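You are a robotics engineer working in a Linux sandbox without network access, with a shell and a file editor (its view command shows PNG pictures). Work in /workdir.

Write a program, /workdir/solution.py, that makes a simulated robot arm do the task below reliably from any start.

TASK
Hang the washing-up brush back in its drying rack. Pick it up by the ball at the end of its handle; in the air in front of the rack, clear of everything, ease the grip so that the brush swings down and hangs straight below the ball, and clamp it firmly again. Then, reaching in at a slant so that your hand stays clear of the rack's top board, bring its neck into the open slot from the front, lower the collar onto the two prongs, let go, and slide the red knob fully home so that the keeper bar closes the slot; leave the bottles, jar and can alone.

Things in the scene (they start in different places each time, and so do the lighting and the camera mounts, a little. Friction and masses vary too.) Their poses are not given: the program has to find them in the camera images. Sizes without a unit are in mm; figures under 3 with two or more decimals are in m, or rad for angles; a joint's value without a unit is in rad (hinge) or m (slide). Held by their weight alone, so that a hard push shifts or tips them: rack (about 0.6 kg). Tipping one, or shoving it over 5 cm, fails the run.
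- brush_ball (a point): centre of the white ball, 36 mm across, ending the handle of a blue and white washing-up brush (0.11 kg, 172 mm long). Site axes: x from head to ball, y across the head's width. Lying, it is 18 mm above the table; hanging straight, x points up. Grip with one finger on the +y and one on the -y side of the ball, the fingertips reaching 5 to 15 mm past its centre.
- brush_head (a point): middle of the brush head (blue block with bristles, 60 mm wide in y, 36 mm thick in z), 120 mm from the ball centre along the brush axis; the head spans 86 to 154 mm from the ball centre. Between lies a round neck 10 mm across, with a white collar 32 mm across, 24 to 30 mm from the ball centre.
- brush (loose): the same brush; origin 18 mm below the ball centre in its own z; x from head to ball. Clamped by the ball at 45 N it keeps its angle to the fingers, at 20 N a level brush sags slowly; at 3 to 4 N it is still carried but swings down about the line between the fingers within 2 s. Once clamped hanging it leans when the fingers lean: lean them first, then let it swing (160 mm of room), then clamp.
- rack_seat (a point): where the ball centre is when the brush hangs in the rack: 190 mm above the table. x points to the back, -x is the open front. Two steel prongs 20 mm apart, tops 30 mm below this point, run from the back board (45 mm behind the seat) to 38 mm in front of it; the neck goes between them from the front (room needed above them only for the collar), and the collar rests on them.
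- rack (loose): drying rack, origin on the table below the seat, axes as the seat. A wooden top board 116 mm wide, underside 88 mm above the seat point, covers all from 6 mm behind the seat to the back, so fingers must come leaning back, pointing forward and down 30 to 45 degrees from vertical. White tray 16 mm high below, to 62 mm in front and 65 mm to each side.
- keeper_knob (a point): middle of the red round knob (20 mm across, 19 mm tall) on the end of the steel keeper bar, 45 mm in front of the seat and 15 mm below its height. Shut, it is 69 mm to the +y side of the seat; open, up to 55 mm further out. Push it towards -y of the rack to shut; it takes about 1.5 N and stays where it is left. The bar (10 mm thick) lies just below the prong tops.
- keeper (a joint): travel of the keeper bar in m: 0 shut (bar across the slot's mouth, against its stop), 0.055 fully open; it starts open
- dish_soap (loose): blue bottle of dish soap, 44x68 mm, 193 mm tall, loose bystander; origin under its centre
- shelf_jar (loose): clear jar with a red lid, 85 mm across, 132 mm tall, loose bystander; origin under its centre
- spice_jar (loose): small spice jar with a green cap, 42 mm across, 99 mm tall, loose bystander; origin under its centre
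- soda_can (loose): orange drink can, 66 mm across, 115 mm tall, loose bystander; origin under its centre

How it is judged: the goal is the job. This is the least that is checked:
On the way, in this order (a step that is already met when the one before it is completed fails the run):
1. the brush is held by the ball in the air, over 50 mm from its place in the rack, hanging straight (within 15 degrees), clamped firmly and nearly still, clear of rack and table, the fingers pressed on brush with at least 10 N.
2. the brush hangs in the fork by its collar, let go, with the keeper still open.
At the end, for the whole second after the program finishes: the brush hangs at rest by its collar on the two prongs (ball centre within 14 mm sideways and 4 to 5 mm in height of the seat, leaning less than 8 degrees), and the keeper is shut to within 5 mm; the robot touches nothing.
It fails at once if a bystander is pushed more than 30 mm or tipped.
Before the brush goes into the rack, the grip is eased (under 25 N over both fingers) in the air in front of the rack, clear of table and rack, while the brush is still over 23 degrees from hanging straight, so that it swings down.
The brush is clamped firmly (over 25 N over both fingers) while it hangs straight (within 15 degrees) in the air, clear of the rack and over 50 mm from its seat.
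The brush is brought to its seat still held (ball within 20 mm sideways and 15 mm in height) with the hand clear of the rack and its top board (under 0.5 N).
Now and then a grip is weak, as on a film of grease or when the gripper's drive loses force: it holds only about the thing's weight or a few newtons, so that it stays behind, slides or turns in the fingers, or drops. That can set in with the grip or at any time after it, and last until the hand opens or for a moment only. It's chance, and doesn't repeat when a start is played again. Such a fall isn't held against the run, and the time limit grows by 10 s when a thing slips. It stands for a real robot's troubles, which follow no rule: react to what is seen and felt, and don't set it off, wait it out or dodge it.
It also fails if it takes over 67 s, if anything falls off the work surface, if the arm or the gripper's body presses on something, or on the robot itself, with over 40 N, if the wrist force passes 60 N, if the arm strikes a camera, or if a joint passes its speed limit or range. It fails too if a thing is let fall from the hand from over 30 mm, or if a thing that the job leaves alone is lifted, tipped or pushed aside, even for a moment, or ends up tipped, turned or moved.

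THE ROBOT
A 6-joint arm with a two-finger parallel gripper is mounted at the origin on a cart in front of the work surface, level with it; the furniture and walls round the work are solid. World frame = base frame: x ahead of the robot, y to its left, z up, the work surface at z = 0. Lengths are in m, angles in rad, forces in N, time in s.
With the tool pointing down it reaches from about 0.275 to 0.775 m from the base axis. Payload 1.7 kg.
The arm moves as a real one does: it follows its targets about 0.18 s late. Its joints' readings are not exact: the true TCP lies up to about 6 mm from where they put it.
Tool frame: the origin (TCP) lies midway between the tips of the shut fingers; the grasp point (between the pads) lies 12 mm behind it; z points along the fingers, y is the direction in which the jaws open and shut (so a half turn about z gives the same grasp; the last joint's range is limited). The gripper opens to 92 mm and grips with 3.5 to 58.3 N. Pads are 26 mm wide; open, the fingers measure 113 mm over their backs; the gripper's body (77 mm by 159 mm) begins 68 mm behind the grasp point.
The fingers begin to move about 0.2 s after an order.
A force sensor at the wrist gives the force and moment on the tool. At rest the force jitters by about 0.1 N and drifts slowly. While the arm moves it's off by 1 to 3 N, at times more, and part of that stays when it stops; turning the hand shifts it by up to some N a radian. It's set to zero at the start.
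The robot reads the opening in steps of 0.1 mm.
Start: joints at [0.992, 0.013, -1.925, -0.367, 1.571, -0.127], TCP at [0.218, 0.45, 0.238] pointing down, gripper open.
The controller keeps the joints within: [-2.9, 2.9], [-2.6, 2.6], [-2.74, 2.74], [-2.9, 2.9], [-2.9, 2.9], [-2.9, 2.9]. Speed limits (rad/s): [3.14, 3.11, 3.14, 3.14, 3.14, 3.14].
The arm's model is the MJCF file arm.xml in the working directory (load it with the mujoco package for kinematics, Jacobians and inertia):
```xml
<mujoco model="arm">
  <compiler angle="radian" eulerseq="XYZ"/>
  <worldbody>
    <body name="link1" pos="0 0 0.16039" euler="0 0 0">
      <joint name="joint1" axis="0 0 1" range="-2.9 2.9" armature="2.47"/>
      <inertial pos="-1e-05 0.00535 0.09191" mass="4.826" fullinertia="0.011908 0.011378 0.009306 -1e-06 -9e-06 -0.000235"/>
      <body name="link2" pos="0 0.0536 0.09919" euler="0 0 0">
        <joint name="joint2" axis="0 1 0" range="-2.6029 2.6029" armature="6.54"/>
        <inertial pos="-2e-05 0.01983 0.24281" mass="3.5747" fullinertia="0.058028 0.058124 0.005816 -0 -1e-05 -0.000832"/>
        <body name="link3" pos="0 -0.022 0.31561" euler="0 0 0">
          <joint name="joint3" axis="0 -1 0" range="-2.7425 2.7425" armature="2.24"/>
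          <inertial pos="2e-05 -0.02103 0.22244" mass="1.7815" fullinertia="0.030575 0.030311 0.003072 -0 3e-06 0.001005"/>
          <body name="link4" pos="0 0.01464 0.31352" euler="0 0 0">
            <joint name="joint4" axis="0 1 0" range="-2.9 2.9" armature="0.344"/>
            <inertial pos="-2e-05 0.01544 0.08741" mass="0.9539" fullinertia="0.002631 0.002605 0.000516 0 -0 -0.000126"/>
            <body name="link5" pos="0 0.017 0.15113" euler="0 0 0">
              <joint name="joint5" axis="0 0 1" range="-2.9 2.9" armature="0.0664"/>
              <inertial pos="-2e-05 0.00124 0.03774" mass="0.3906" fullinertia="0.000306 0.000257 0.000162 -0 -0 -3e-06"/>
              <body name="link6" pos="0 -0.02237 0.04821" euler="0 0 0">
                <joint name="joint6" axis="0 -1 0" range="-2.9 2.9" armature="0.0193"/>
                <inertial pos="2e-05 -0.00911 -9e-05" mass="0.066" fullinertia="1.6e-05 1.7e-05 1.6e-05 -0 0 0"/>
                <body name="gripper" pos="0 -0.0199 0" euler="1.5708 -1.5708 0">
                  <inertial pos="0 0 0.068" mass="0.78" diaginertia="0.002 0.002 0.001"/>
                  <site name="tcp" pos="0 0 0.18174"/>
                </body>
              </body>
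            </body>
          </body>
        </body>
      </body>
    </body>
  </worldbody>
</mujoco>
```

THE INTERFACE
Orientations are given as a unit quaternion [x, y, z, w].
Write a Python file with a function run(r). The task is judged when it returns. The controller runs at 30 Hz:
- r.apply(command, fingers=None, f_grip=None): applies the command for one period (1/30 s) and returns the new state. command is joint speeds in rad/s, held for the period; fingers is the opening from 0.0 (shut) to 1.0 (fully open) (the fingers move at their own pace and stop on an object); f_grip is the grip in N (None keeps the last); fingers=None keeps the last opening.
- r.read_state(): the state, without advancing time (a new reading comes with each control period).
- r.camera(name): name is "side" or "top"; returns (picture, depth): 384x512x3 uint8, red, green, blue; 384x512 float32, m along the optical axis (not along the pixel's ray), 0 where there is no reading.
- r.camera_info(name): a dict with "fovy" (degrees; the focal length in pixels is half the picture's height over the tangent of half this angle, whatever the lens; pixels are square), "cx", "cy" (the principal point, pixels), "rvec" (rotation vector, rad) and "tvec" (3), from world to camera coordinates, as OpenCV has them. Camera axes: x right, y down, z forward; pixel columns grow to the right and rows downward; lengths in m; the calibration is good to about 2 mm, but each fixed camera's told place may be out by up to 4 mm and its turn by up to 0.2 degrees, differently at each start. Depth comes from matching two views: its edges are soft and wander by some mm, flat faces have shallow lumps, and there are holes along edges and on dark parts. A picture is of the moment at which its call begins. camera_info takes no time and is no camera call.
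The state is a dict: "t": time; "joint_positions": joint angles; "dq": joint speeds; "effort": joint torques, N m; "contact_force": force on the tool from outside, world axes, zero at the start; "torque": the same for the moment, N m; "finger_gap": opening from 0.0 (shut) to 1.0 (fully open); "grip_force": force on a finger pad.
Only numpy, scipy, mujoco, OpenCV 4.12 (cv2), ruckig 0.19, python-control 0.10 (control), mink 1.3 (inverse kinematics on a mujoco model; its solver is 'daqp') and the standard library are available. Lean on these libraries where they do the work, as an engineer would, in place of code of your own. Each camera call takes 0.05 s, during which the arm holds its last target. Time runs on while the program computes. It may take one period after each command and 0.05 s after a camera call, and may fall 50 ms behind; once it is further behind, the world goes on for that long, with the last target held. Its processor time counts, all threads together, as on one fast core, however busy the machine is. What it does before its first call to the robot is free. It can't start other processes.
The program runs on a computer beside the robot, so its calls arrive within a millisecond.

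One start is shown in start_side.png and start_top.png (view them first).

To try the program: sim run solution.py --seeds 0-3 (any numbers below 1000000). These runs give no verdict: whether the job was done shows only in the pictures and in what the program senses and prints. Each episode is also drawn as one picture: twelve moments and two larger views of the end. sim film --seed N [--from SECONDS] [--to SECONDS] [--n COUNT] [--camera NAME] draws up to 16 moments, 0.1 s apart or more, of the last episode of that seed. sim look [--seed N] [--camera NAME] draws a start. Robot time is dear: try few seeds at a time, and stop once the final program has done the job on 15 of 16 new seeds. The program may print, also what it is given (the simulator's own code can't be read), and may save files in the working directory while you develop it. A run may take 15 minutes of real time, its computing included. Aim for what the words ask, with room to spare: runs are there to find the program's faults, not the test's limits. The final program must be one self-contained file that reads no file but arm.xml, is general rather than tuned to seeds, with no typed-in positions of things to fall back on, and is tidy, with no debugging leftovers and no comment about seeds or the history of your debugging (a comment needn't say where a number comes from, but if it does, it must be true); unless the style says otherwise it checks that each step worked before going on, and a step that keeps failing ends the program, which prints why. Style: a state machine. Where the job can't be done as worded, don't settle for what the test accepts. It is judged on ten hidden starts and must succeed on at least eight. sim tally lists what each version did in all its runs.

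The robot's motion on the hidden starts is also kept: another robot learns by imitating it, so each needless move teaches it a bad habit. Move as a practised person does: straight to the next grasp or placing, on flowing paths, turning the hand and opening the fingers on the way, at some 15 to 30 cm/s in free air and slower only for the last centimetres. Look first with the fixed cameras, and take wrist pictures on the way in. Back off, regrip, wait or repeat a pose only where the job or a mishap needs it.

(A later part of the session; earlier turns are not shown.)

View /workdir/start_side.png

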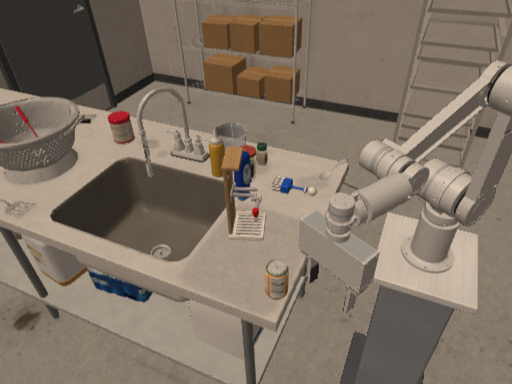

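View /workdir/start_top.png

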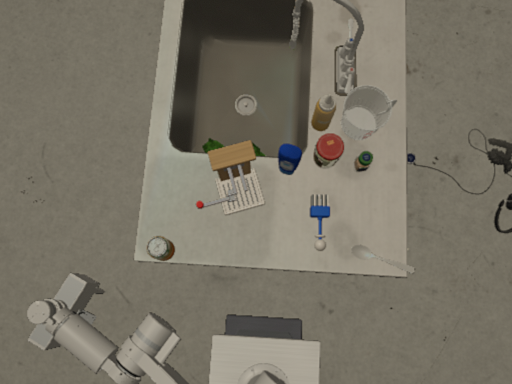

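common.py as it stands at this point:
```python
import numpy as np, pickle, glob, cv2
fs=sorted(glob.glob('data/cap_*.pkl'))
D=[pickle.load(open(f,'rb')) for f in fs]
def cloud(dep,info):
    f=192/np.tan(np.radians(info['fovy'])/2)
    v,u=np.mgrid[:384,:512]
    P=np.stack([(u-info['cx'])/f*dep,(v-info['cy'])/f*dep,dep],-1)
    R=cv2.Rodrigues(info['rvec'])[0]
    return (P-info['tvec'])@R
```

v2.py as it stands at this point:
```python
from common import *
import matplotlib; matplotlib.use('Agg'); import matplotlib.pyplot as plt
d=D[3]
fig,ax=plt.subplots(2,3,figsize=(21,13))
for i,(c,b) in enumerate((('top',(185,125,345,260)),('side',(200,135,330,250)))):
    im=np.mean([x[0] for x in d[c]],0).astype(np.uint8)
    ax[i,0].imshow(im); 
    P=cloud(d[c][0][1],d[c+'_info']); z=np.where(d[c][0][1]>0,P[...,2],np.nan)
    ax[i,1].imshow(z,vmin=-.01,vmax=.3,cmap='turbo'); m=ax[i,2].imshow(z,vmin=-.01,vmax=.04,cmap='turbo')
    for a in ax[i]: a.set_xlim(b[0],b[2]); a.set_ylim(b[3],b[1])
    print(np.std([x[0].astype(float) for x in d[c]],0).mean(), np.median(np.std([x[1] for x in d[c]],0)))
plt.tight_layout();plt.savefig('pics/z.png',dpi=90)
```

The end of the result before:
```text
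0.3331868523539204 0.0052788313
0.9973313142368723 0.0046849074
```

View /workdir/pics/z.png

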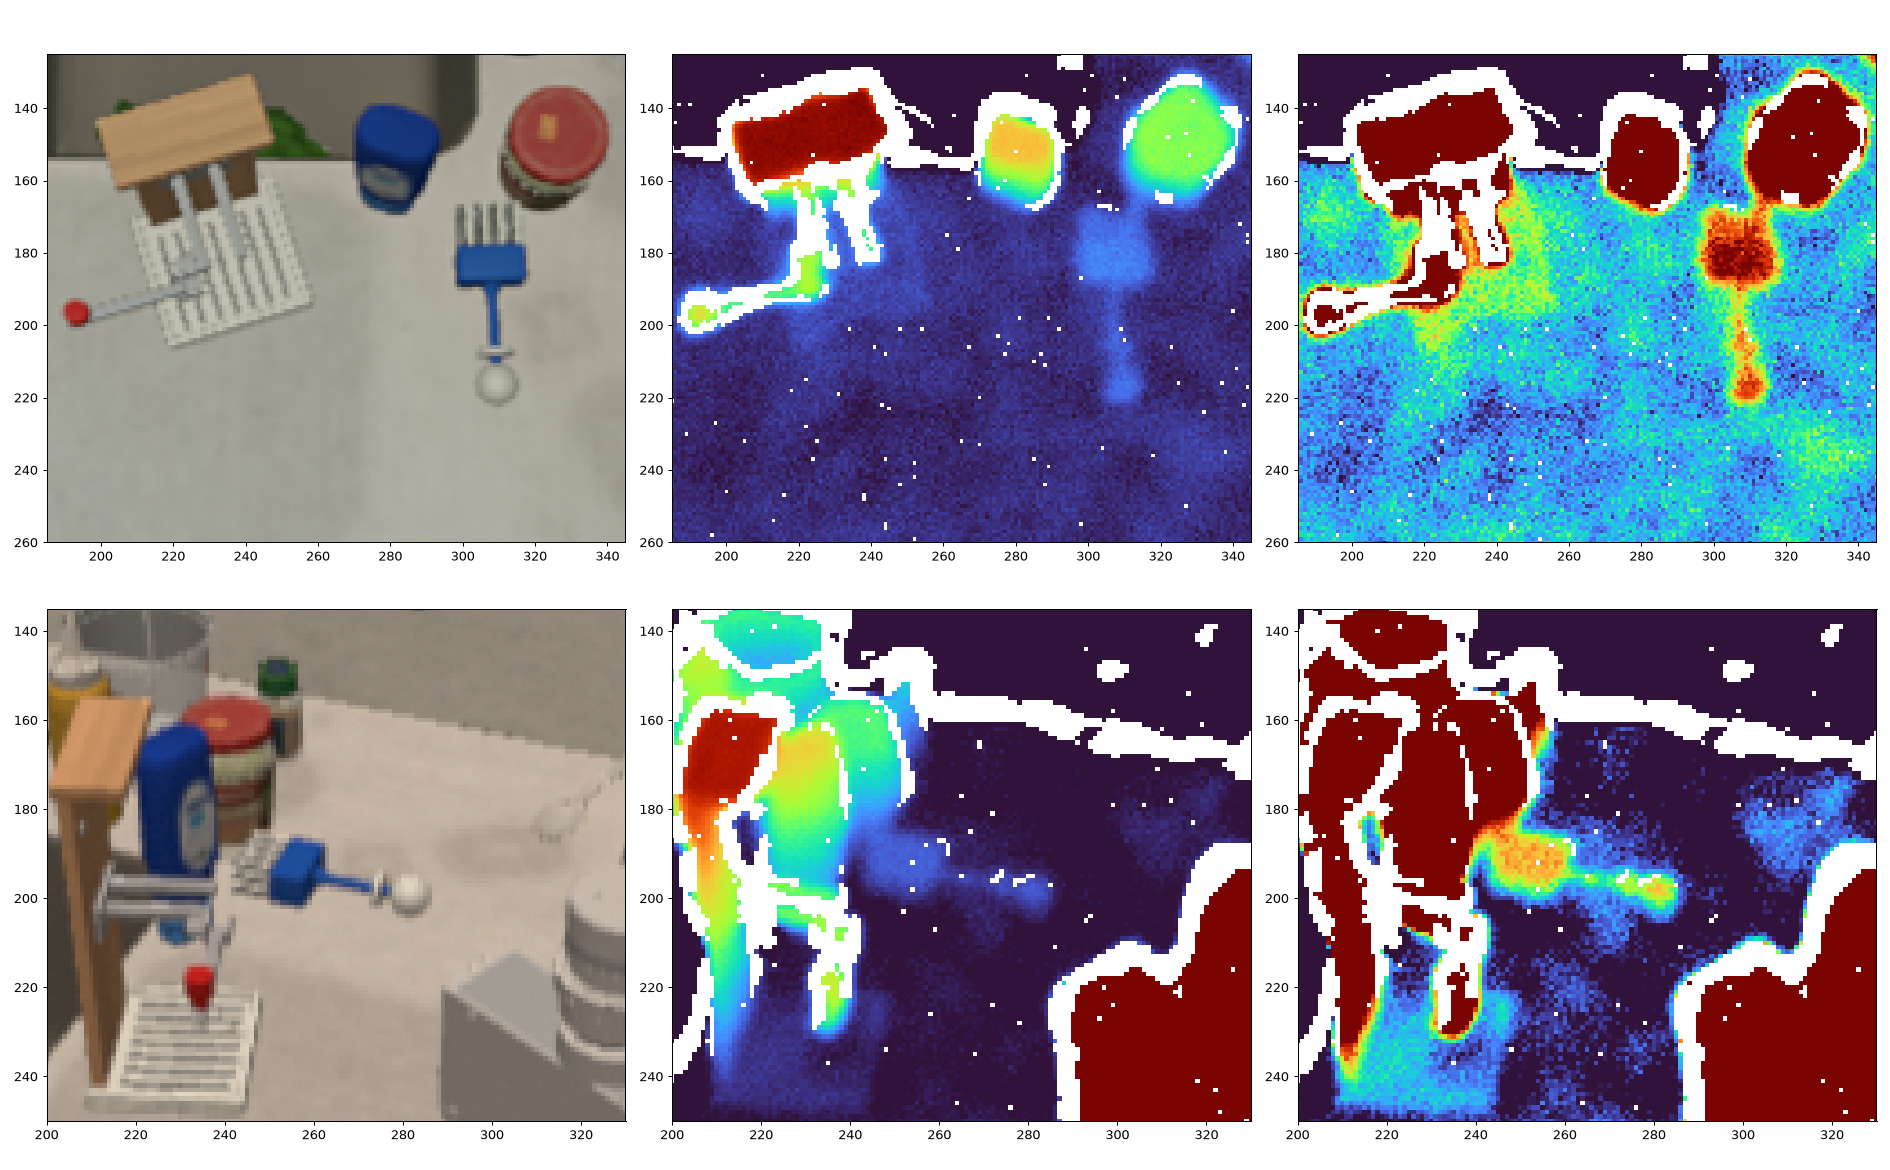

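```bash
cd /workdir; cat >> common.py <<'E'
class Cam:
    def __init__(s,info):
        s.f=192/np.tan(np.radians(info['fovy'])/2); s.c=np.array([info['cx'],info['cy']])
        s.R=cv2.Rodrigues(info['rvec'])[0]; s.t=info['tvec']; s.o=-s.R.T@s.t
    def proj(s,P):
        Q=np.asarray(P)@s.R.T+s.t; return Q[...,:2]/Q[...,2:]*s.f+s.c
    def ray(s,uv):
        uv=np.asarray(uv,float); d=np.concatenate([(uv-s.c)/s.f,np.ones(uv.shape[:-1]+(1,))],-1); return d@s.R
    def at(s,uv,z):
        d=s.ray(uv); return s.o+d*((z-s.o[2])/d[...,2:])
def Rz(a): return np.array([[np.cos(a),-np.sin(a),0],[np.sin(a),np.cos(a),0],[0,0,1]])
def samp(im,uv): 
    return cv2.remap(im.astype(np.float32),uv[...,0].astype(np.float32),uv[...,1].astype(np.float32),cv2.INTER_CUBIC)
E
cat > v3.py <<'E'
from common import *
import matplotlib; matplotlib.use('Agg'); import matplotlib.pyplot as plt
acc={};poses=[]
for d in D:
    im,dep=d['top'][0]; C=Cam(d['top_info']); P=cloud(dep,d['top_info'])
    hsv=cv2.cvtColor(im,cv2.COLOR_RGB2HSV)
    wood=(hsv[...,0]>8)&(hsv[...,0]<28)&(hsv[...,1]>70)&(hsv[...,2]>110)
    n,lab,st,ce=cv2.connectedComponentsWithStats(wood.astype(np.uint8))
    hi=(dep>0)&(abs(P[...,2]-.29)<.02)
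    k=np.argmax([0]+[(hi&(lab==i)).sum() for i in range(1,n)])
    uv=np.argwhere(lab==k)[:,::-1]; W=C.at(uv,.29)
    (cx,cy),(w,h),a=cv2.minAreaRect((W[:,:2]*1000).astype(np.float32))
    c=W.mean(0); e,v=np.linalg.eigh(np.cov(W[:,:2].T)); x=v[:,0]*np.sign(v[0,0]); yaw=np.arctan2(x[1],x[0])
    print(c.round(4),np.degrees(yaw).round(1),np.sqrt(12*e).round(4),np.median(P[...,2][hi&(lab==k)]), 'table',np.median(P[200:250,230:330,2]))
    o=np.array([c[0],c[1],0])-Rz(yaw)@[.032,0,0]
    g=np.mgrid[-.1:.1:.0005,-.1:.15:.0005]
    for z in (.29,.16,.016):
        Q=np.stack([g[0],g[1],g[0]*0+z],-1)@Rz(yaw).T+o
        acc.setdefault(z,[]).append(samp(im,C.proj(Q)))
    C2=Cam(d['side_info'])
    g=np.mgrid[-.1:.1:.0005,0:.32:.0005]
    for y in (.058,.02,.124):
        Q=np.stack([g[0],g[0]*0+y,g[1]],-1)@Rz(yaw).T+o
        acc.setdefault(('s',y),[]).append(samp(d['side'][0][0],C2.proj(Q)))
fig,ax=plt.subplots(2,3,figsize=(21,16))
for a,z in zip(ax[0],(.29,.16,.016)):
    a.imshow(np.clip(np.mean(acc[z],0)/200,0,1),origin='lower',extent=(-100,150,-100,100)); a.set_title(z); a.invert_xaxis()
for a,y in zip(ax[1],(.058,.02,.124)):
    a.imshow(np.clip(np.mean(acc['s',y],0).transpose(1,0,2)/220,0,1),origin='lower',extent=(-100,100,0,320)); a.set_title(y)
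plt.tight_layout();plt.savefig('pics/z.png',dpi=90)
E
python v3.py; sim look --seed 0; ls pics
```

View /workdir/pics/z.png

```text
[0.6302 0.226  0.29  ] 34.8 [0.0539 0.1161] 0.28772575816328777 table -0.00260772673452677
[0.6277 0.1442 0.29  ] 19.4 [0.0539 0.1154] 0.2922955864304495 table 0.0002438342647206174
[0.6133 0.1379 0.29  ] 28.5 [0.0533 0.1159] 0.29735863147960706 table 0.005309303562711664
[0.6464 0.1394 0.29  ] 17.8 [0.0545 0.1164] 0.29155647204006135 table 0.0015357487561337027
[0.6542 0.1691 0.29  ] 18.7 [0.0529 0.1165] 0.2807392818802257 table -0.009451230897305894
[0.6502 0.2009 0.29  ] 22.3 [0.0527 0.1155] 0.29148749223647885 table 0.002350622016882857
[0.6393 0.2106 0.29  ] 21.5 [0.0526 0.1153] 0.28987554681014005 table -0.0009676121254876874
[0.6359 0.1518 0.29  ] 24.2 [0.0518 0.115 ] 0.2918872735179663 table 0.0011915298214020993
picture: /workdir/pics/look_1.png
all_side.png
all_top.png
look_1.png
z.png
```

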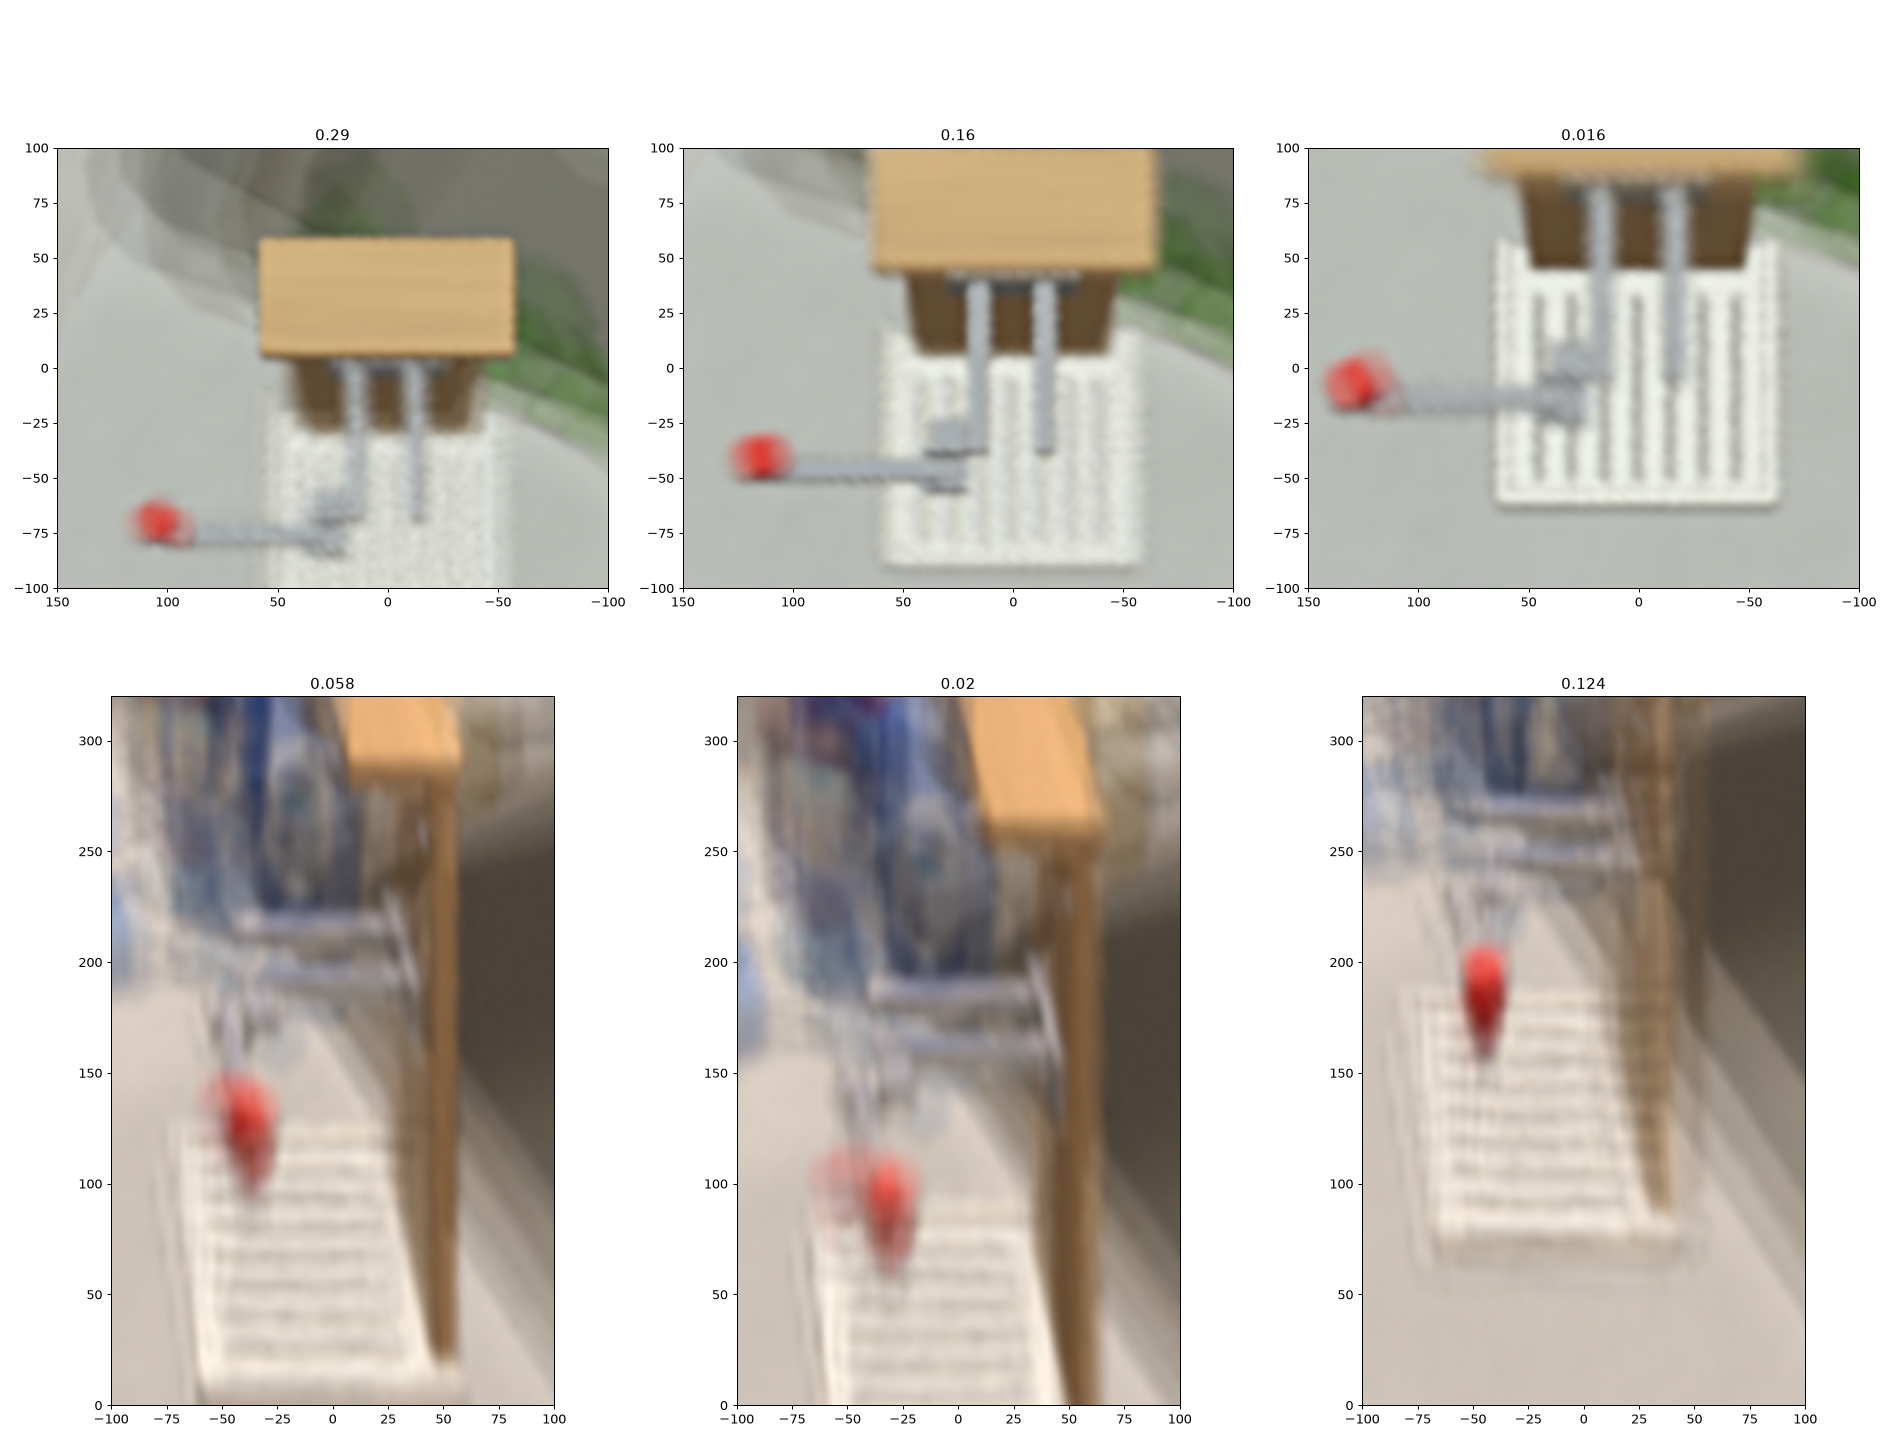

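```bash
cd /workdir; cat > v4.py <<'E'
from common import *
import matplotlib; matplotlib.use('Agg'); import matplotlib.pyplot as plt
acc={}
for d in D:
    im,dep=d['top'][0]; C=Cam(d['top_info']); P=cloud(dep,d['top_info'])
    hsv=cv2.cvtColor(im,cv2.COLOR_RGB2HSV)
    blue=(hsv[...,0]>98)&(hsv[...,0]<118)&(hsv[...,1]>110)
    n,lab,st,ce=cv2.connectedComponentsWithStats(blue.astype(np.uint8))
    for i in range(1,n):
        m=lab==i
        if st[i,4]<80: continue
        z=np.median(P[...,2][m&(dep>0)])
        if not 0<z<.06: 
            print('  other',z,np.median(hsv[m],0),st[i,4],np.median(P[m&(dep>0)],0));continue
        head=cv2.morphologyEx(m.astype(np.uint8),cv2.MORPH_OPEN,np.ones((6,6),np.uint8))>0
        h=C.at(np.argwhere(head)[:,::-1].mean(0),.03); nk=C.at(np.argwhere(m&(cv2.dilate(head.astype(np.uint8),np.ones((5,5)))==0))[:,::-1].mean(0),.018)
        yaw=np.arctan2(*(h-nk)[1::-1]); o=h-Rz(yaw)@[.103,0,0]; o[2]=0
        print(o.round(3),np.degrees(yaw).round(1),np.median(hsv[m],0),st[i,4])
        g=np.mgrid[-.04:.17:.0005,-.06:.06:.0005]
        for z in (.018,.036):
            Q=np.stack([g[0],g[1],g[0]*0+z],-1)@Rz(yaw).T+o
            acc.setdefault(z,[]).append(samp(im,C.proj(Q)))
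        acc.setdefault('s',[]).append(samp(d['side'][0][0],Cam(d['side_info']).proj(Q-[0,0,.018])))
fig,ax=plt.subplots(3,7,figsize=(21,16))
for row,k in zip(ax,acc):
  for a,im in zip(row,[np.mean(acc[k],0)]+acc[k]):
    a.imshow(np.clip(im/220,0,1),origin='lower',extent=(-60,60,-40,170))
plt.tight_layout();plt.savefig('pics/z.png',dpi=90)
E
python v4.py
```

View /workdir/pics/z.png

View /workdir/pics/look_1.png

```text
  other 0.1821570966890992 [110. 211. 112.] 414 [ 0.63064187 -0.01380797  0.1821571 ]
[ 0.456 -0.073  0.   ] -0.1 [106. 179. 148.] 245
  other 0.18239268131305256 [111. 213. 116.] 407 [ 0.65959321 -0.0222519   0.18239268]
[ 0.488 -0.151  0.   ] -17.6 [108. 189. 148.] 244
  other 0.18783794615028562 [111. 212. 120.] 403 [ 0.63831841 -0.03211499  0.18783795]
[ 0.46  -0.127  0.   ] 13.2 [107. 169. 147.] 232
  other 0.1759431883757745 [111. 209. 117.] 423 [ 0.66379406 -0.01539593  0.17594319]
[ 0.5   -0.104  0.   ] -0.9 [107. 192. 144.] 244
  other 0.170393400439451 [111. 219. 124.] 425 [ 0.64904971 -0.01182141  0.1703934 ]
[ 0.453 -0.089  0.   ] 24.6 [106.  179.5 163. ] 252
  other 0.17512822886752297 [111. 219. 119.] 429 [ 0.66206294 -0.02282461  0.17512823]
[ 0.46  -0.123  0.   ] -31.4 [107. 174. 167.] 246
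  other 0.17839167029219866 [111. 219. 123.] 446 [ 0.64424915 -0.02907086  0.17839167]
[ 0.494 -0.18   0.   ] 15.6 [108. 185. 174.] 255
  other 0.1897034490342772 [113. 172. 127.] 288 [ 0.64661088 -0.03931855  0.18970345]
[ 0.475 -0.098  0.   ] 7.8 [109. 150. 156.] 230
```

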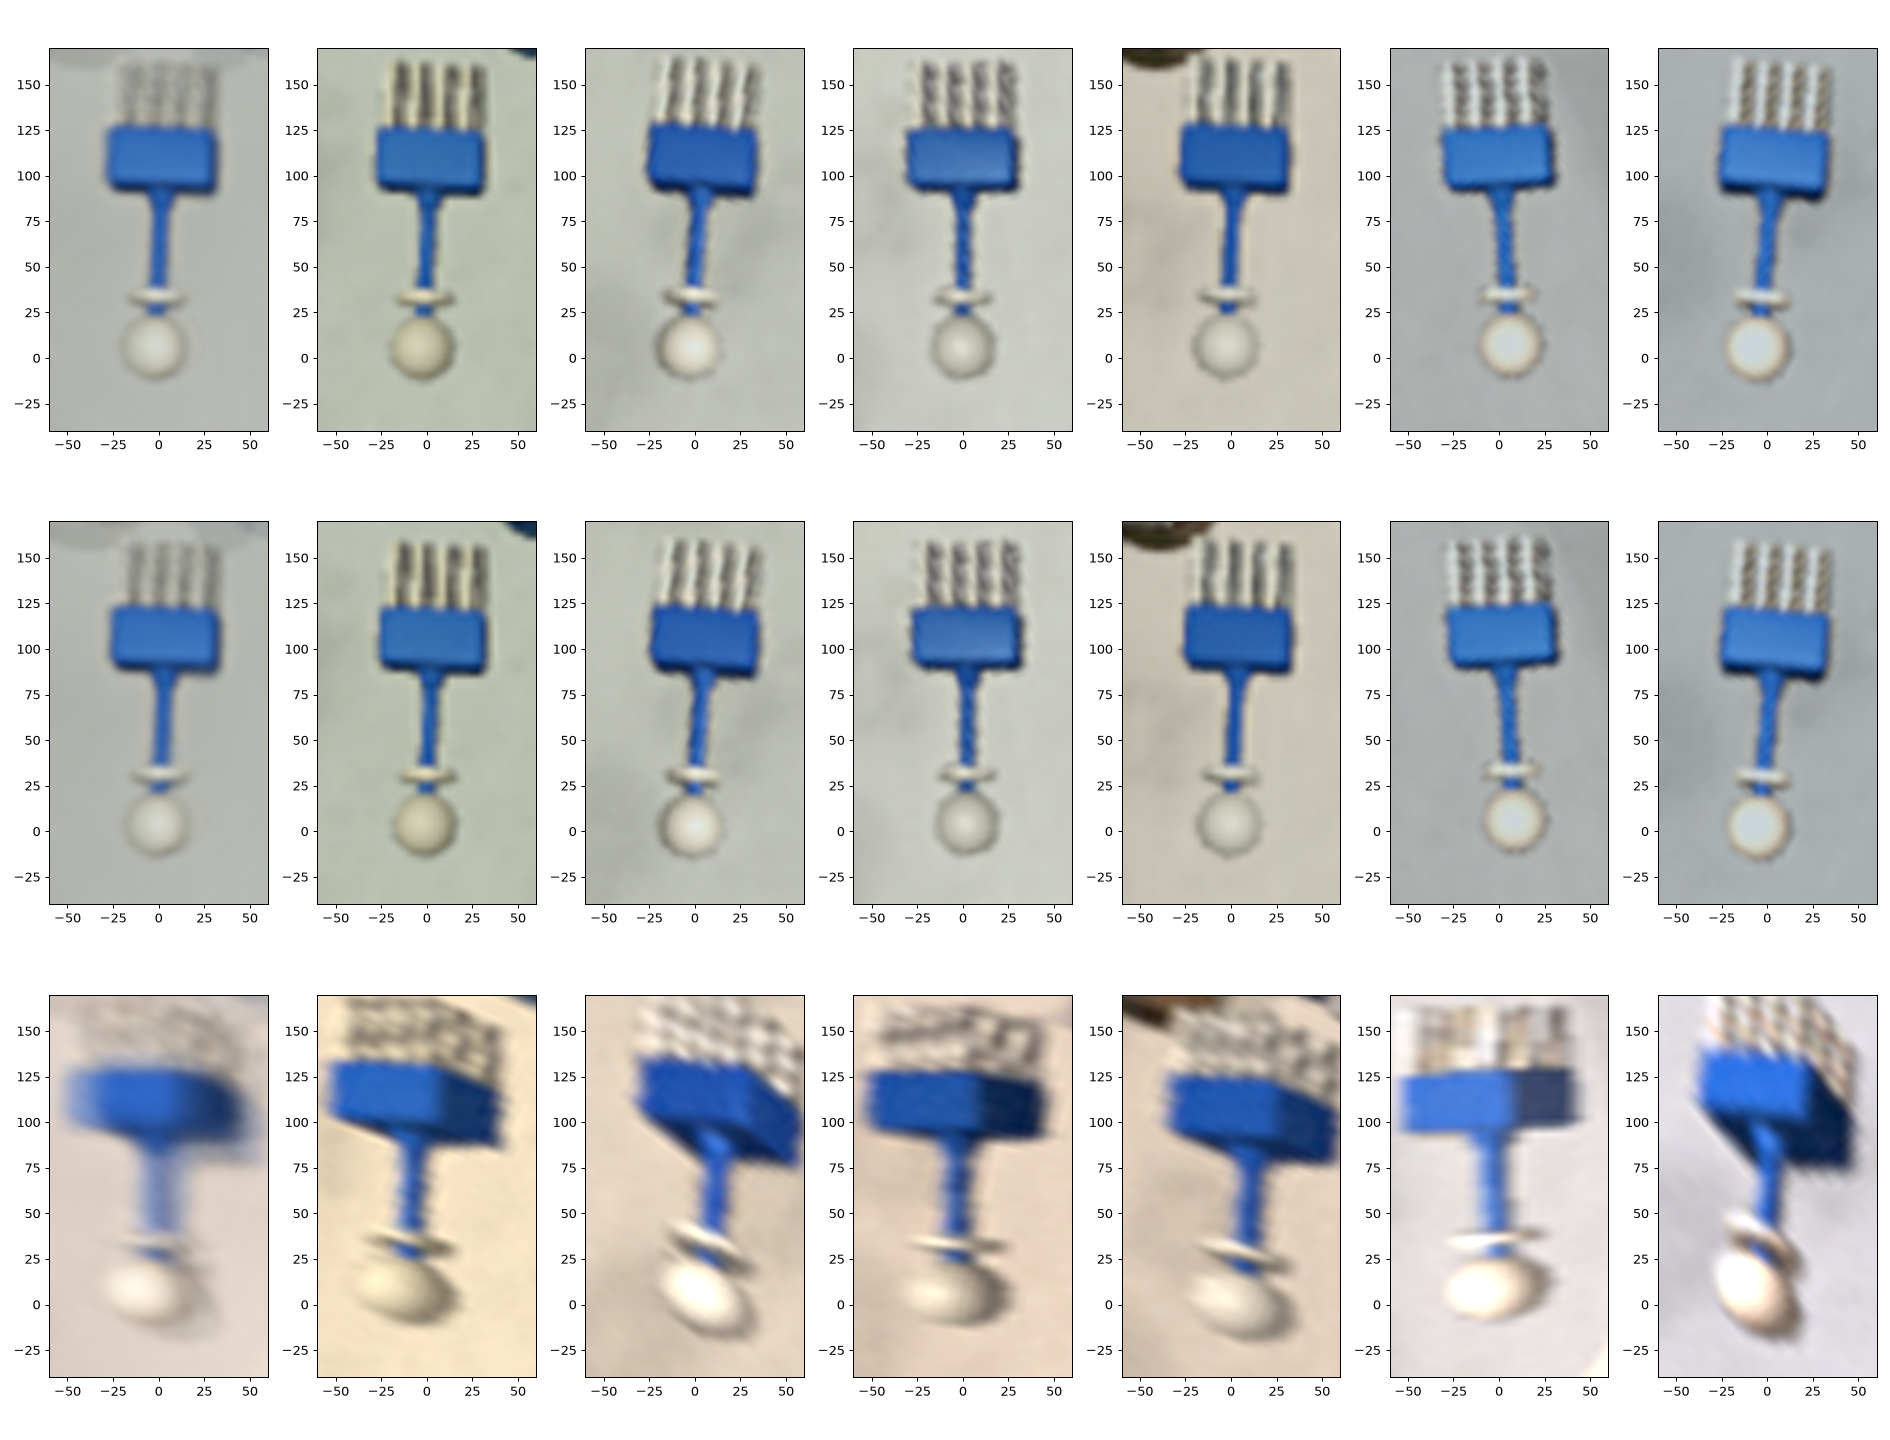

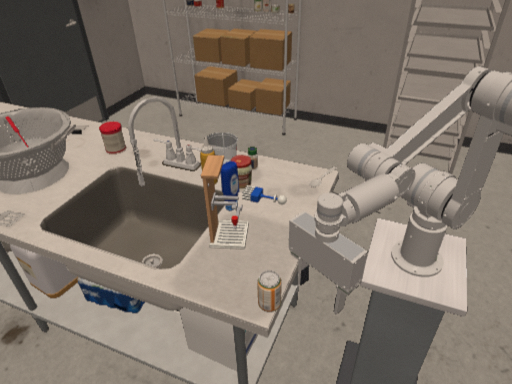

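```bash
cd /workdir; cat > kin.py <<'E'
import mujoco, numpy as np
from scipy.spatial.transform import Rotation as Ro
m=mujoco.MjModel.from_xml_path('arm.xml'); d=mujoco.MjData(m)
def fk(q):
    d.qpos[:]=q; mujoco.mj_kinematics(m,d); mujoco.mj_comPos(m,d); return d.site_xpos[0].copy(), d.site_xmat[0].reshape(3,3).copy()
q0=np.array([0.992, 0.013, -1.925, -0.367, 1.571, -0.127])
print(fk(q0))
def ori(yaw,lean):
    return Ro.from_euler('ZY',[yaw,-lean]).as_matrix()@np.diag([S,-S,-1])
S=np.sign(fk(q0)[1][:2,0]@[np.cos(1),np.sin(1)]); print(S)
def ik(q,p,R):
    q=q.copy()
    for i in range(100):
        P,Rr=fk(q); e=np.r_[p-P,Ro.from_matrix(R@Rr.T).as_rotvec()]
        J=np.zeros((6,6)); mujoco.mj_jacSite(m,d,J[:3],J[3:],0); s=np.linalg.solve(J,e); q+=s*min(1,.2/abs(s).max())
    return q
if __name__=='__main__':
  for p,y,l in [((.456,-.073,.008),0,0),((.456,-.073,.008),0,35),((.46,-.123,.008),-31,35),((.453,-.089,.008),25,35),((.453,-.089,.008),25,20),((.43,.04,.29),28,38),((.43,.04,.29),28,45),((.40,.04,.25),28,38),((.51,.08,.2),28,38),((.585,.12,.19),28,38),((.62,.13,.19),18,38),((.48,.25,.175),35,38)]:
    q=ik(q0,np.array(p),ori(np.radians(y),np.radians(l))); print(p,y,l,q.round(2),d.xpos[4].round(3),d.xpos[3].round(3))
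E
python kin.py; python - <<'E'
from common import *
d=D[3];C=Cam(d['top_info'])
print(C.at(np.array([[137,259.],[412,273],[160,247],[230,154],[300,154]]),0), C.at(np.array([158,245.]),.115))
E
```

```text
(array([0.21835086, 0.44984462, 0.23855689]), array([[ 4.36585627e-01,  8.99662664e-01, -2.85216545e-04],
       [ 8.99662692e-01, -4.36585659e-01, -5.74829371e-05],
       [-1.76236706e-04, -2.31502461e-04, -9.99999958e-01]]))
1.0
(0.456, -0.073, 0.008) 0 0 [-0.3   0.54 -2.29 -1.26  1.57 -0.3 ] [ 0.26  -0.031  0.232] [ 0.164 -0.017  0.53 ]
(0.456, -0.073, 0.008) 0 35 [-0.41  1.22 -2.36 -2.59  1.8  -0.34] [ 0.167 -0.022  0.084] [ 0.285 -0.089  0.367]
(0.46, -0.123, 0.008) -31 35 [-0.34  1.21 -2.3  -2.53  1.46  0.17] [ 0.189 -0.018  0.079] [ 0.288 -0.069  0.372]
(0.453, -0.089, 0.008) 25 35 [-0.58  1.04 -2.42 -2.25  2.08 -0.92] [ 0.171 -0.056  0.122] [ 0.245 -0.122  0.42 ]
(0.453, -0.089, 0.008) 25 20 [-0.46  0.76 -2.43 -1.84  1.84 -0.87] [ 0.202 -0.05   0.175] [ 0.209 -0.069  0.488]
(0.43, 0.04, 0.29) 28 38 [-0.29 -0.42 -2.6  -1.11  2.02 -0.66] [0.136 0.008 0.369] [-0.115  0.067  0.547]
(0.43, 0.04, 0.29) 28 45 [-0.34 -0.33 -2.68 -1.38  2.12 -0.65] [0.129 0.004 0.336] [-0.085  0.063  0.559]
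(0.4, 0.04, 0.25) 28 38 [-0.32 -0.43 -2.76 -1.25  2.03 -0.69] [0.106 0.014 0.332] [-0.115  0.071  0.546]
(0.51, 0.08, 0.2) 28 38 [-0.12  0.31 -2.44 -1.75  1.93 -0.51] [0.219 0.019 0.269] [0.101 0.019 0.56 ]
(0.585, 0.12, 0.19) 28 38 [-0.02  0.52 -2.16 -1.7   1.87 -0.41] [0.298 0.041 0.254] [0.157 0.029 0.534]
(0.62, 0.13, 0.19) 18 38 [ 0.05  0.6  -2.02 -1.7   1.73 -0.21] [0.331 0.063 0.247] [0.177 0.04  0.519]
(0.48, 0.25, 0.175) 35 38 [ 0.28  0.51 -2.36 -1.93  1.77 -0.27] [0.218 0.11  0.233] [0.14  0.073 0.535]
[[ 0.37450018  0.42027141  0.        ]
 [ 0.33575027 -0.418083    0.        ]
 [ 0.4113019   0.35172017  0.        ]
 [ 0.70811305  0.1417907   0.        ]
 [ 0.70917006 -0.08189596  0.        ]] [0.40829697 0.332828   0.115     ]
```

```bash
cd /workdir; cat > exp1.py <<'E'
import numpy as np, pickle, time, cv2, mujoco, mink, ruckig
from scipy.spatial.transform import Rotation as Ro
DT=1/30
class Cam:
    def __init__(s,info):
        s.f=192/np.tan(np.radians(info['fovy'])/2); s.c=np.array([info['cx'],info['cy']])
        s.R=cv2.Rodrigues(info['rvec'])[0]; s.t=info['tvec']; s.o=-s.R.T@s.t
    def ray(s,uv):
        uv=np.asarray(uv,float); d=np.concatenate([(uv-s.c)/s.f,np.ones(uv.shape[:-1]+(1,))],-1); return d@s.R
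    def at(s,uv,z):
        d=s.ray(uv); return s.o+d*((z-s.o[2])/d[...,2:])
def Rz(a): return Ro.from_euler('z',a).as_matrix()
def ori(yaw,lean): return Ro.from_euler('ZY',[yaw,-lean]).as_matrix()@np.diag([1,-1,-1])
def run(r):
    m=mujoco.MjModel.from_xml_path('arm.xml'); d=mujoco.MjData(m)
    def fk(q):
        d.qpos[:]=q; mujoco.mj_kinematics(m,d); mujoco.mj_comPos(m,d); return d.site_xpos[0].copy(), d.site_xmat[0].reshape(3,3).copy()
    L={'log':[],'pics':[],'info':{c:r.camera_info(c) for c in('top','side')}}
    name='data/e1_%d.pkl'%time.time_ns()
    s=r.read_state(); S={'q':s['joint_positions'].copy(),'s':s}
    p,R=fk(S['q']); S['x']=np.r_[p,np.arctan2(R[1,0],R[0,0]),0]
    def snap(tag):
        L['pics'].append((tag,r.read_state(),{c:r.camera(c) for c in('top','side')}))
    def step(x,**k):
        q=S['q'].copy()
        for i in range(2):
            P,Rr=fk(q); e=np.r_[x[:3]-P,Ro.from_matrix(ori(*x[3:])@Rr.T).as_rotvec()]
            J=np.zeros((6,6)); mujoco.mj_jacSite(m,d,J[:3],J[3:],0); q+=np.linalg.solve(J,e)
        s=r.apply((q-S['q'])/DT,**k); S['q']=q; S['s']=s; S['x']=x
        L['log'].append(dict(s,qt=q,x=x,p=fk(s['joint_positions'])[0]))
    def go(x,T,**k):
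        x0=S['x']; x=np.array(x); n=int(T/DT)
        for i in range(1,n+1):
            u=i/n; step(x0+(x-x0)*(10*u**3-15*u**4+6*u**5),**k)
    def wait(T,**k): go(S['x'],T,**k)
    snap('start')
    im,dep=L['pics'][0][2]['top']; C=Cam(L['info']['top'])
    v,u=np.mgrid[:384,:512]; P=C.o+C.ray(np.stack([u,v],-1))*dep[...,None]
    hsv=cv2.cvtColor(im,cv2.COLOR_RGB2HSV)
    wood=(hsv[...,0]>8)&(hsv[...,0]<28)&(hsv[...,1]>70)&(hsv[...,2]>110)
    n,lab,st,ce=cv2.connectedComponentsWithStats(wood.astype(np.uint8))
    hi=(dep>0)&(abs(P[...,2]-.29)<.02)
    k=np.argmax([0]+[(hi&(lab==i)).sum() for i in range(1,n)])
    W=C.at(np.argwhere(lab==k)[:,::-1],.29); c=W.mean(0); e,v=np.linalg.eigh(np.cov(W[:,:2].T)); x=v[:,0]*np.sign(v[0,0]); yaw=np.arctan2(x[1],x[0])
    seat=np.array([c[0],c[1],.19])-Rz(yaw)@[.031,0,0]
    blue=(hsv[...,0]>98)&(hsv[...,0]<118)&(hsv[...,1]>110)
    n,lab,st,ce=cv2.connectedComponentsWithStats(blue.astype(np.uint8))
    for i in range(1,n):
        M=lab==i
        if st[i,4]<80 or not 0<np.median(P[...,2][M&(dep>0)])<.06: continue
        head=cv2.morphologyEx(M.astype(np.uint8),cv2.MORPH_OPEN,np.ones((7,7),np.uint8))>0
        h=C.at(np.argwhere(head)[:,::-1].mean(0),.018); nk=C.at(np.argwhere(M&(cv2.dilate(head.astype(np.uint8),np.ones((5,5)))==0))[:,::-1].mean(0),.018)
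        by=np.arctan2(*(h-nk)[1::-1]); ball=h-Rz(by)@[.103,0,0]
    print(seat,yaw,ball,by)
    save=lambda: pickle.dump(L,open(name,'wb'))
    go([*ball[:2],.12,by,0],3,fingers=.72); snap('above')
    go([*ball[:2],.008,by,0],1.2); wait(.3); snap('down')
    wait(1.0,fingers=0,f_grip=50); snap('closed')
    go([*ball[:2],.12,by,0],1); snap('lifted')
    ln=np.radians(38); ax=ori(yaw,ln)[:,2]
    def at(x,y,z): return [*(seat+Rz(yaw)@[x,y,z]+.010*ax),yaw,ln]
    go(at(-.17,0,.11),2); wait(.5); snap('pre')
    wait(.2,f_grip=3.5)
    for i in range(12): wait(.1); snap('swing')
    wait(1); snap('hang'); wait(.6,f_grip=50); snap('clamped')
    go(at(-.085,0,.012),1.5); wait(.5); snap('front'); save()
    go(at(0,0,.012),2); wait(.3); snap('in'); save()
    for i in range(60):
        step(S['x']-[0,0,.01*DT,0,0])
        if i==0: f0=S['s']['contact_force']
        if S['s']['contact_force'][2]-f0[2]>3: break
    wait(.3); snap('seated'); wait(.8,fingers=.6); snap('open'); save()
    go(at(-.07,0,.03),1); snap('out')
    go(at(-.06,.15,.03),1.2,fingers=0); go(at(-.05,.15,-.012),.8); wait(.3); snap('knob0')
    go(at(-.05,.11,-.012),1); wait(.3); snap('knob1')
    go(at(-.05,.095,-.012),1); wait(.3); snap('knob2'); save()
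E
sim run exp1.py --seeds 0-1; ls pics data
```

```text
seed 0: stopped at 26.34 s: the program stopped with an error, or used up its computing time (26.34 s, 0.07 s of it while the program computed)
  peaks (forces smoothed over 0.04 s; joint_speed as a share of its limit): {'wrist_N': 8.77, 'joint_speed': 0.31}
  printed:
    Traceback (most recent call last):
      File "/workdir/exp1.py", line 76, in run
        go(at(-.05,.095,-.012),1); wait(.3); snap('knob2'); save()
                                                            ~~~~^^
      File "/workdir/exp1.py", line 55, in <lambda>
        save=lambda: pickle.dump(L,open(name,'wb'))
                     ~~~~~~~~~~~^^^^^^^^^^^^^^^^^^^
    OSError: [Errno 27] File too large
    [0.61683458 0.12993474 0.19      ] 0.309981573755566 [ 0.50595348 -0.10573544  0.018     ] 0.019258002292726714
seed 1: stopped at 28.08 s: the program stopped with an error, or used up its computing time (28.08 s, 0.08 s of it while the program computed)
  peaks (forces smoothed over 0.04 s; joint_speed as a share of its limit): {'wrist_N': 7.06, 'joint_speed': 0.3}
  printed:
    Traceback (most recent call last):
      File "/workdir/exp1.py", line 76, in run
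        go(at(-.05,.095,-.012),1); wait(.3); snap('knob2'); save()
                                                            ~~~~^^
      File "/workdir/exp1.py", line 55, in <lambda>
        save=lambda: pickle.dump(L,open(name,'wb'))
                     ~~~~~~~~~~~^^^^^^^^^^^^^^^^^^^
    OSError: [Errno 27] File too large
    [0.60474802 0.20832567 0.19      ] 0.6078607318462014 [ 0.46162742 -0.07555926  0.018     ] 0.04396971864407979
seed 0 drawn, picture: /workdir/pics/film_10_0.png
seed 1 drawn, picture: /workdir/pics/film_10_1.png
2 run
data:
cap_1799215177580598869.pkl
cap_1799215178394378300.pkl
cap_1799215179042940458.pkl
cap_1799215179155949061.pkl
cap_1799215189743867407.pkl
cap_1799215192990805056.pkl
cap_1799215195766049144.pkl
cap_1799215196133650276.pkl
e1_1799215574716175359.pkl
e1_1799215574735206843.pkl

pics:
all_side.png
all_top.png
film_10_0.png
film_10_1.png
look_1.png
z.png
```

View /workdir/pics/film_10_0.png

```bash
cd /workdir; ls -la data/e1*; python -c "
import pickle,glob
for f in glob.glob('data/e1*'):
    try: L=pickle.load(open(f,'rb'));print(len(L['pics']))
    except Exception as e: print(e)"
```

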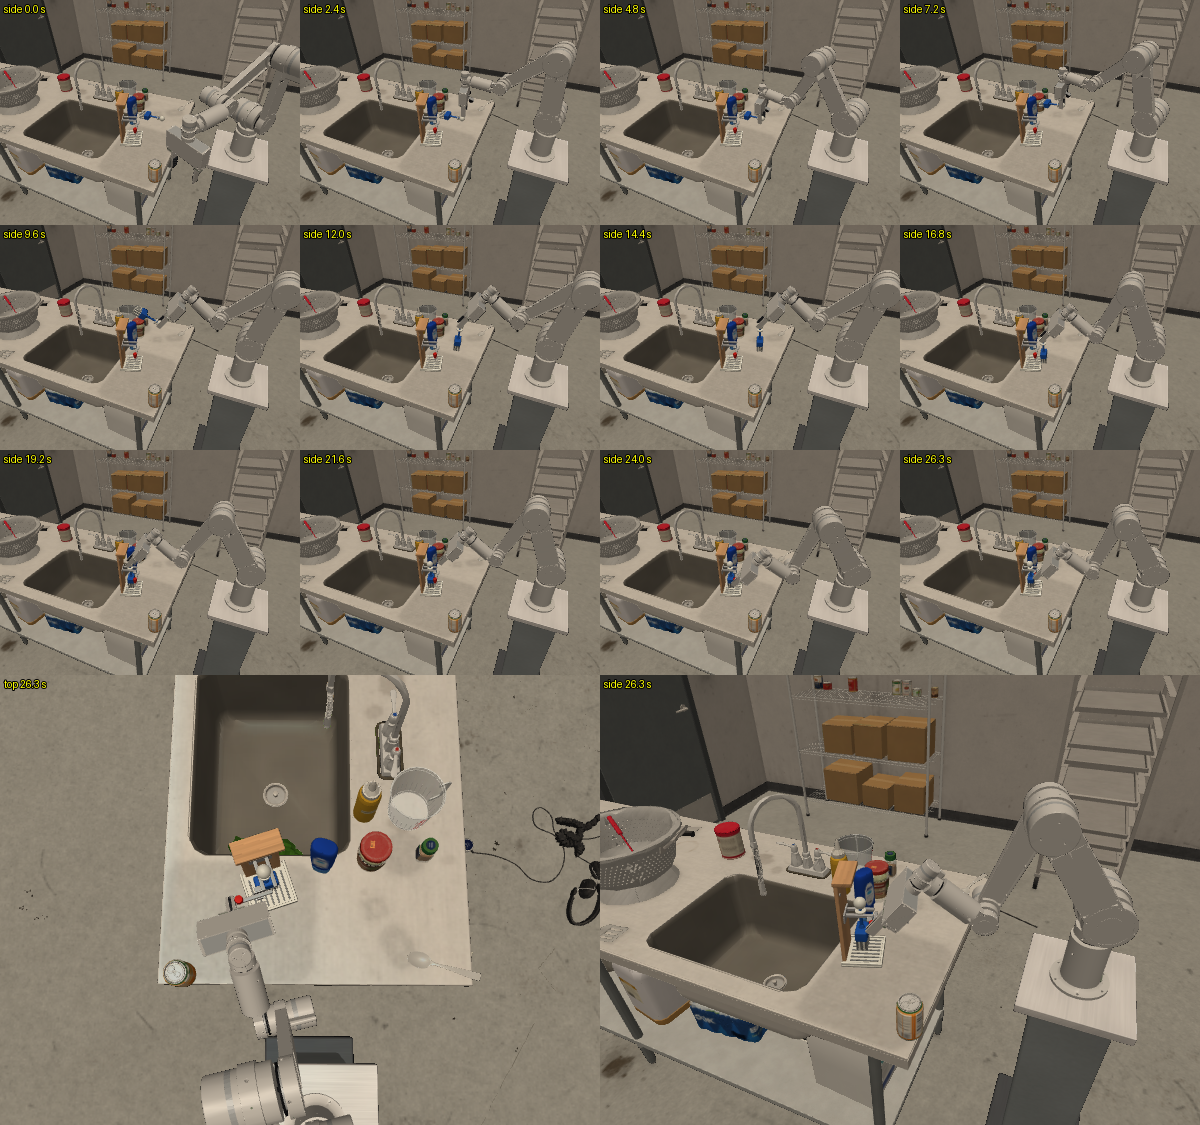

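```text
-rw-r--r-- 1 agent agent 67108864 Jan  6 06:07 data/e1_1799215574716175359.pkl
-rw-r--r-- 1 agent agent 67108864 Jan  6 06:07 data/e1_1799215574735206843.pkl
pickle data was truncated
pickle data was truncated
```

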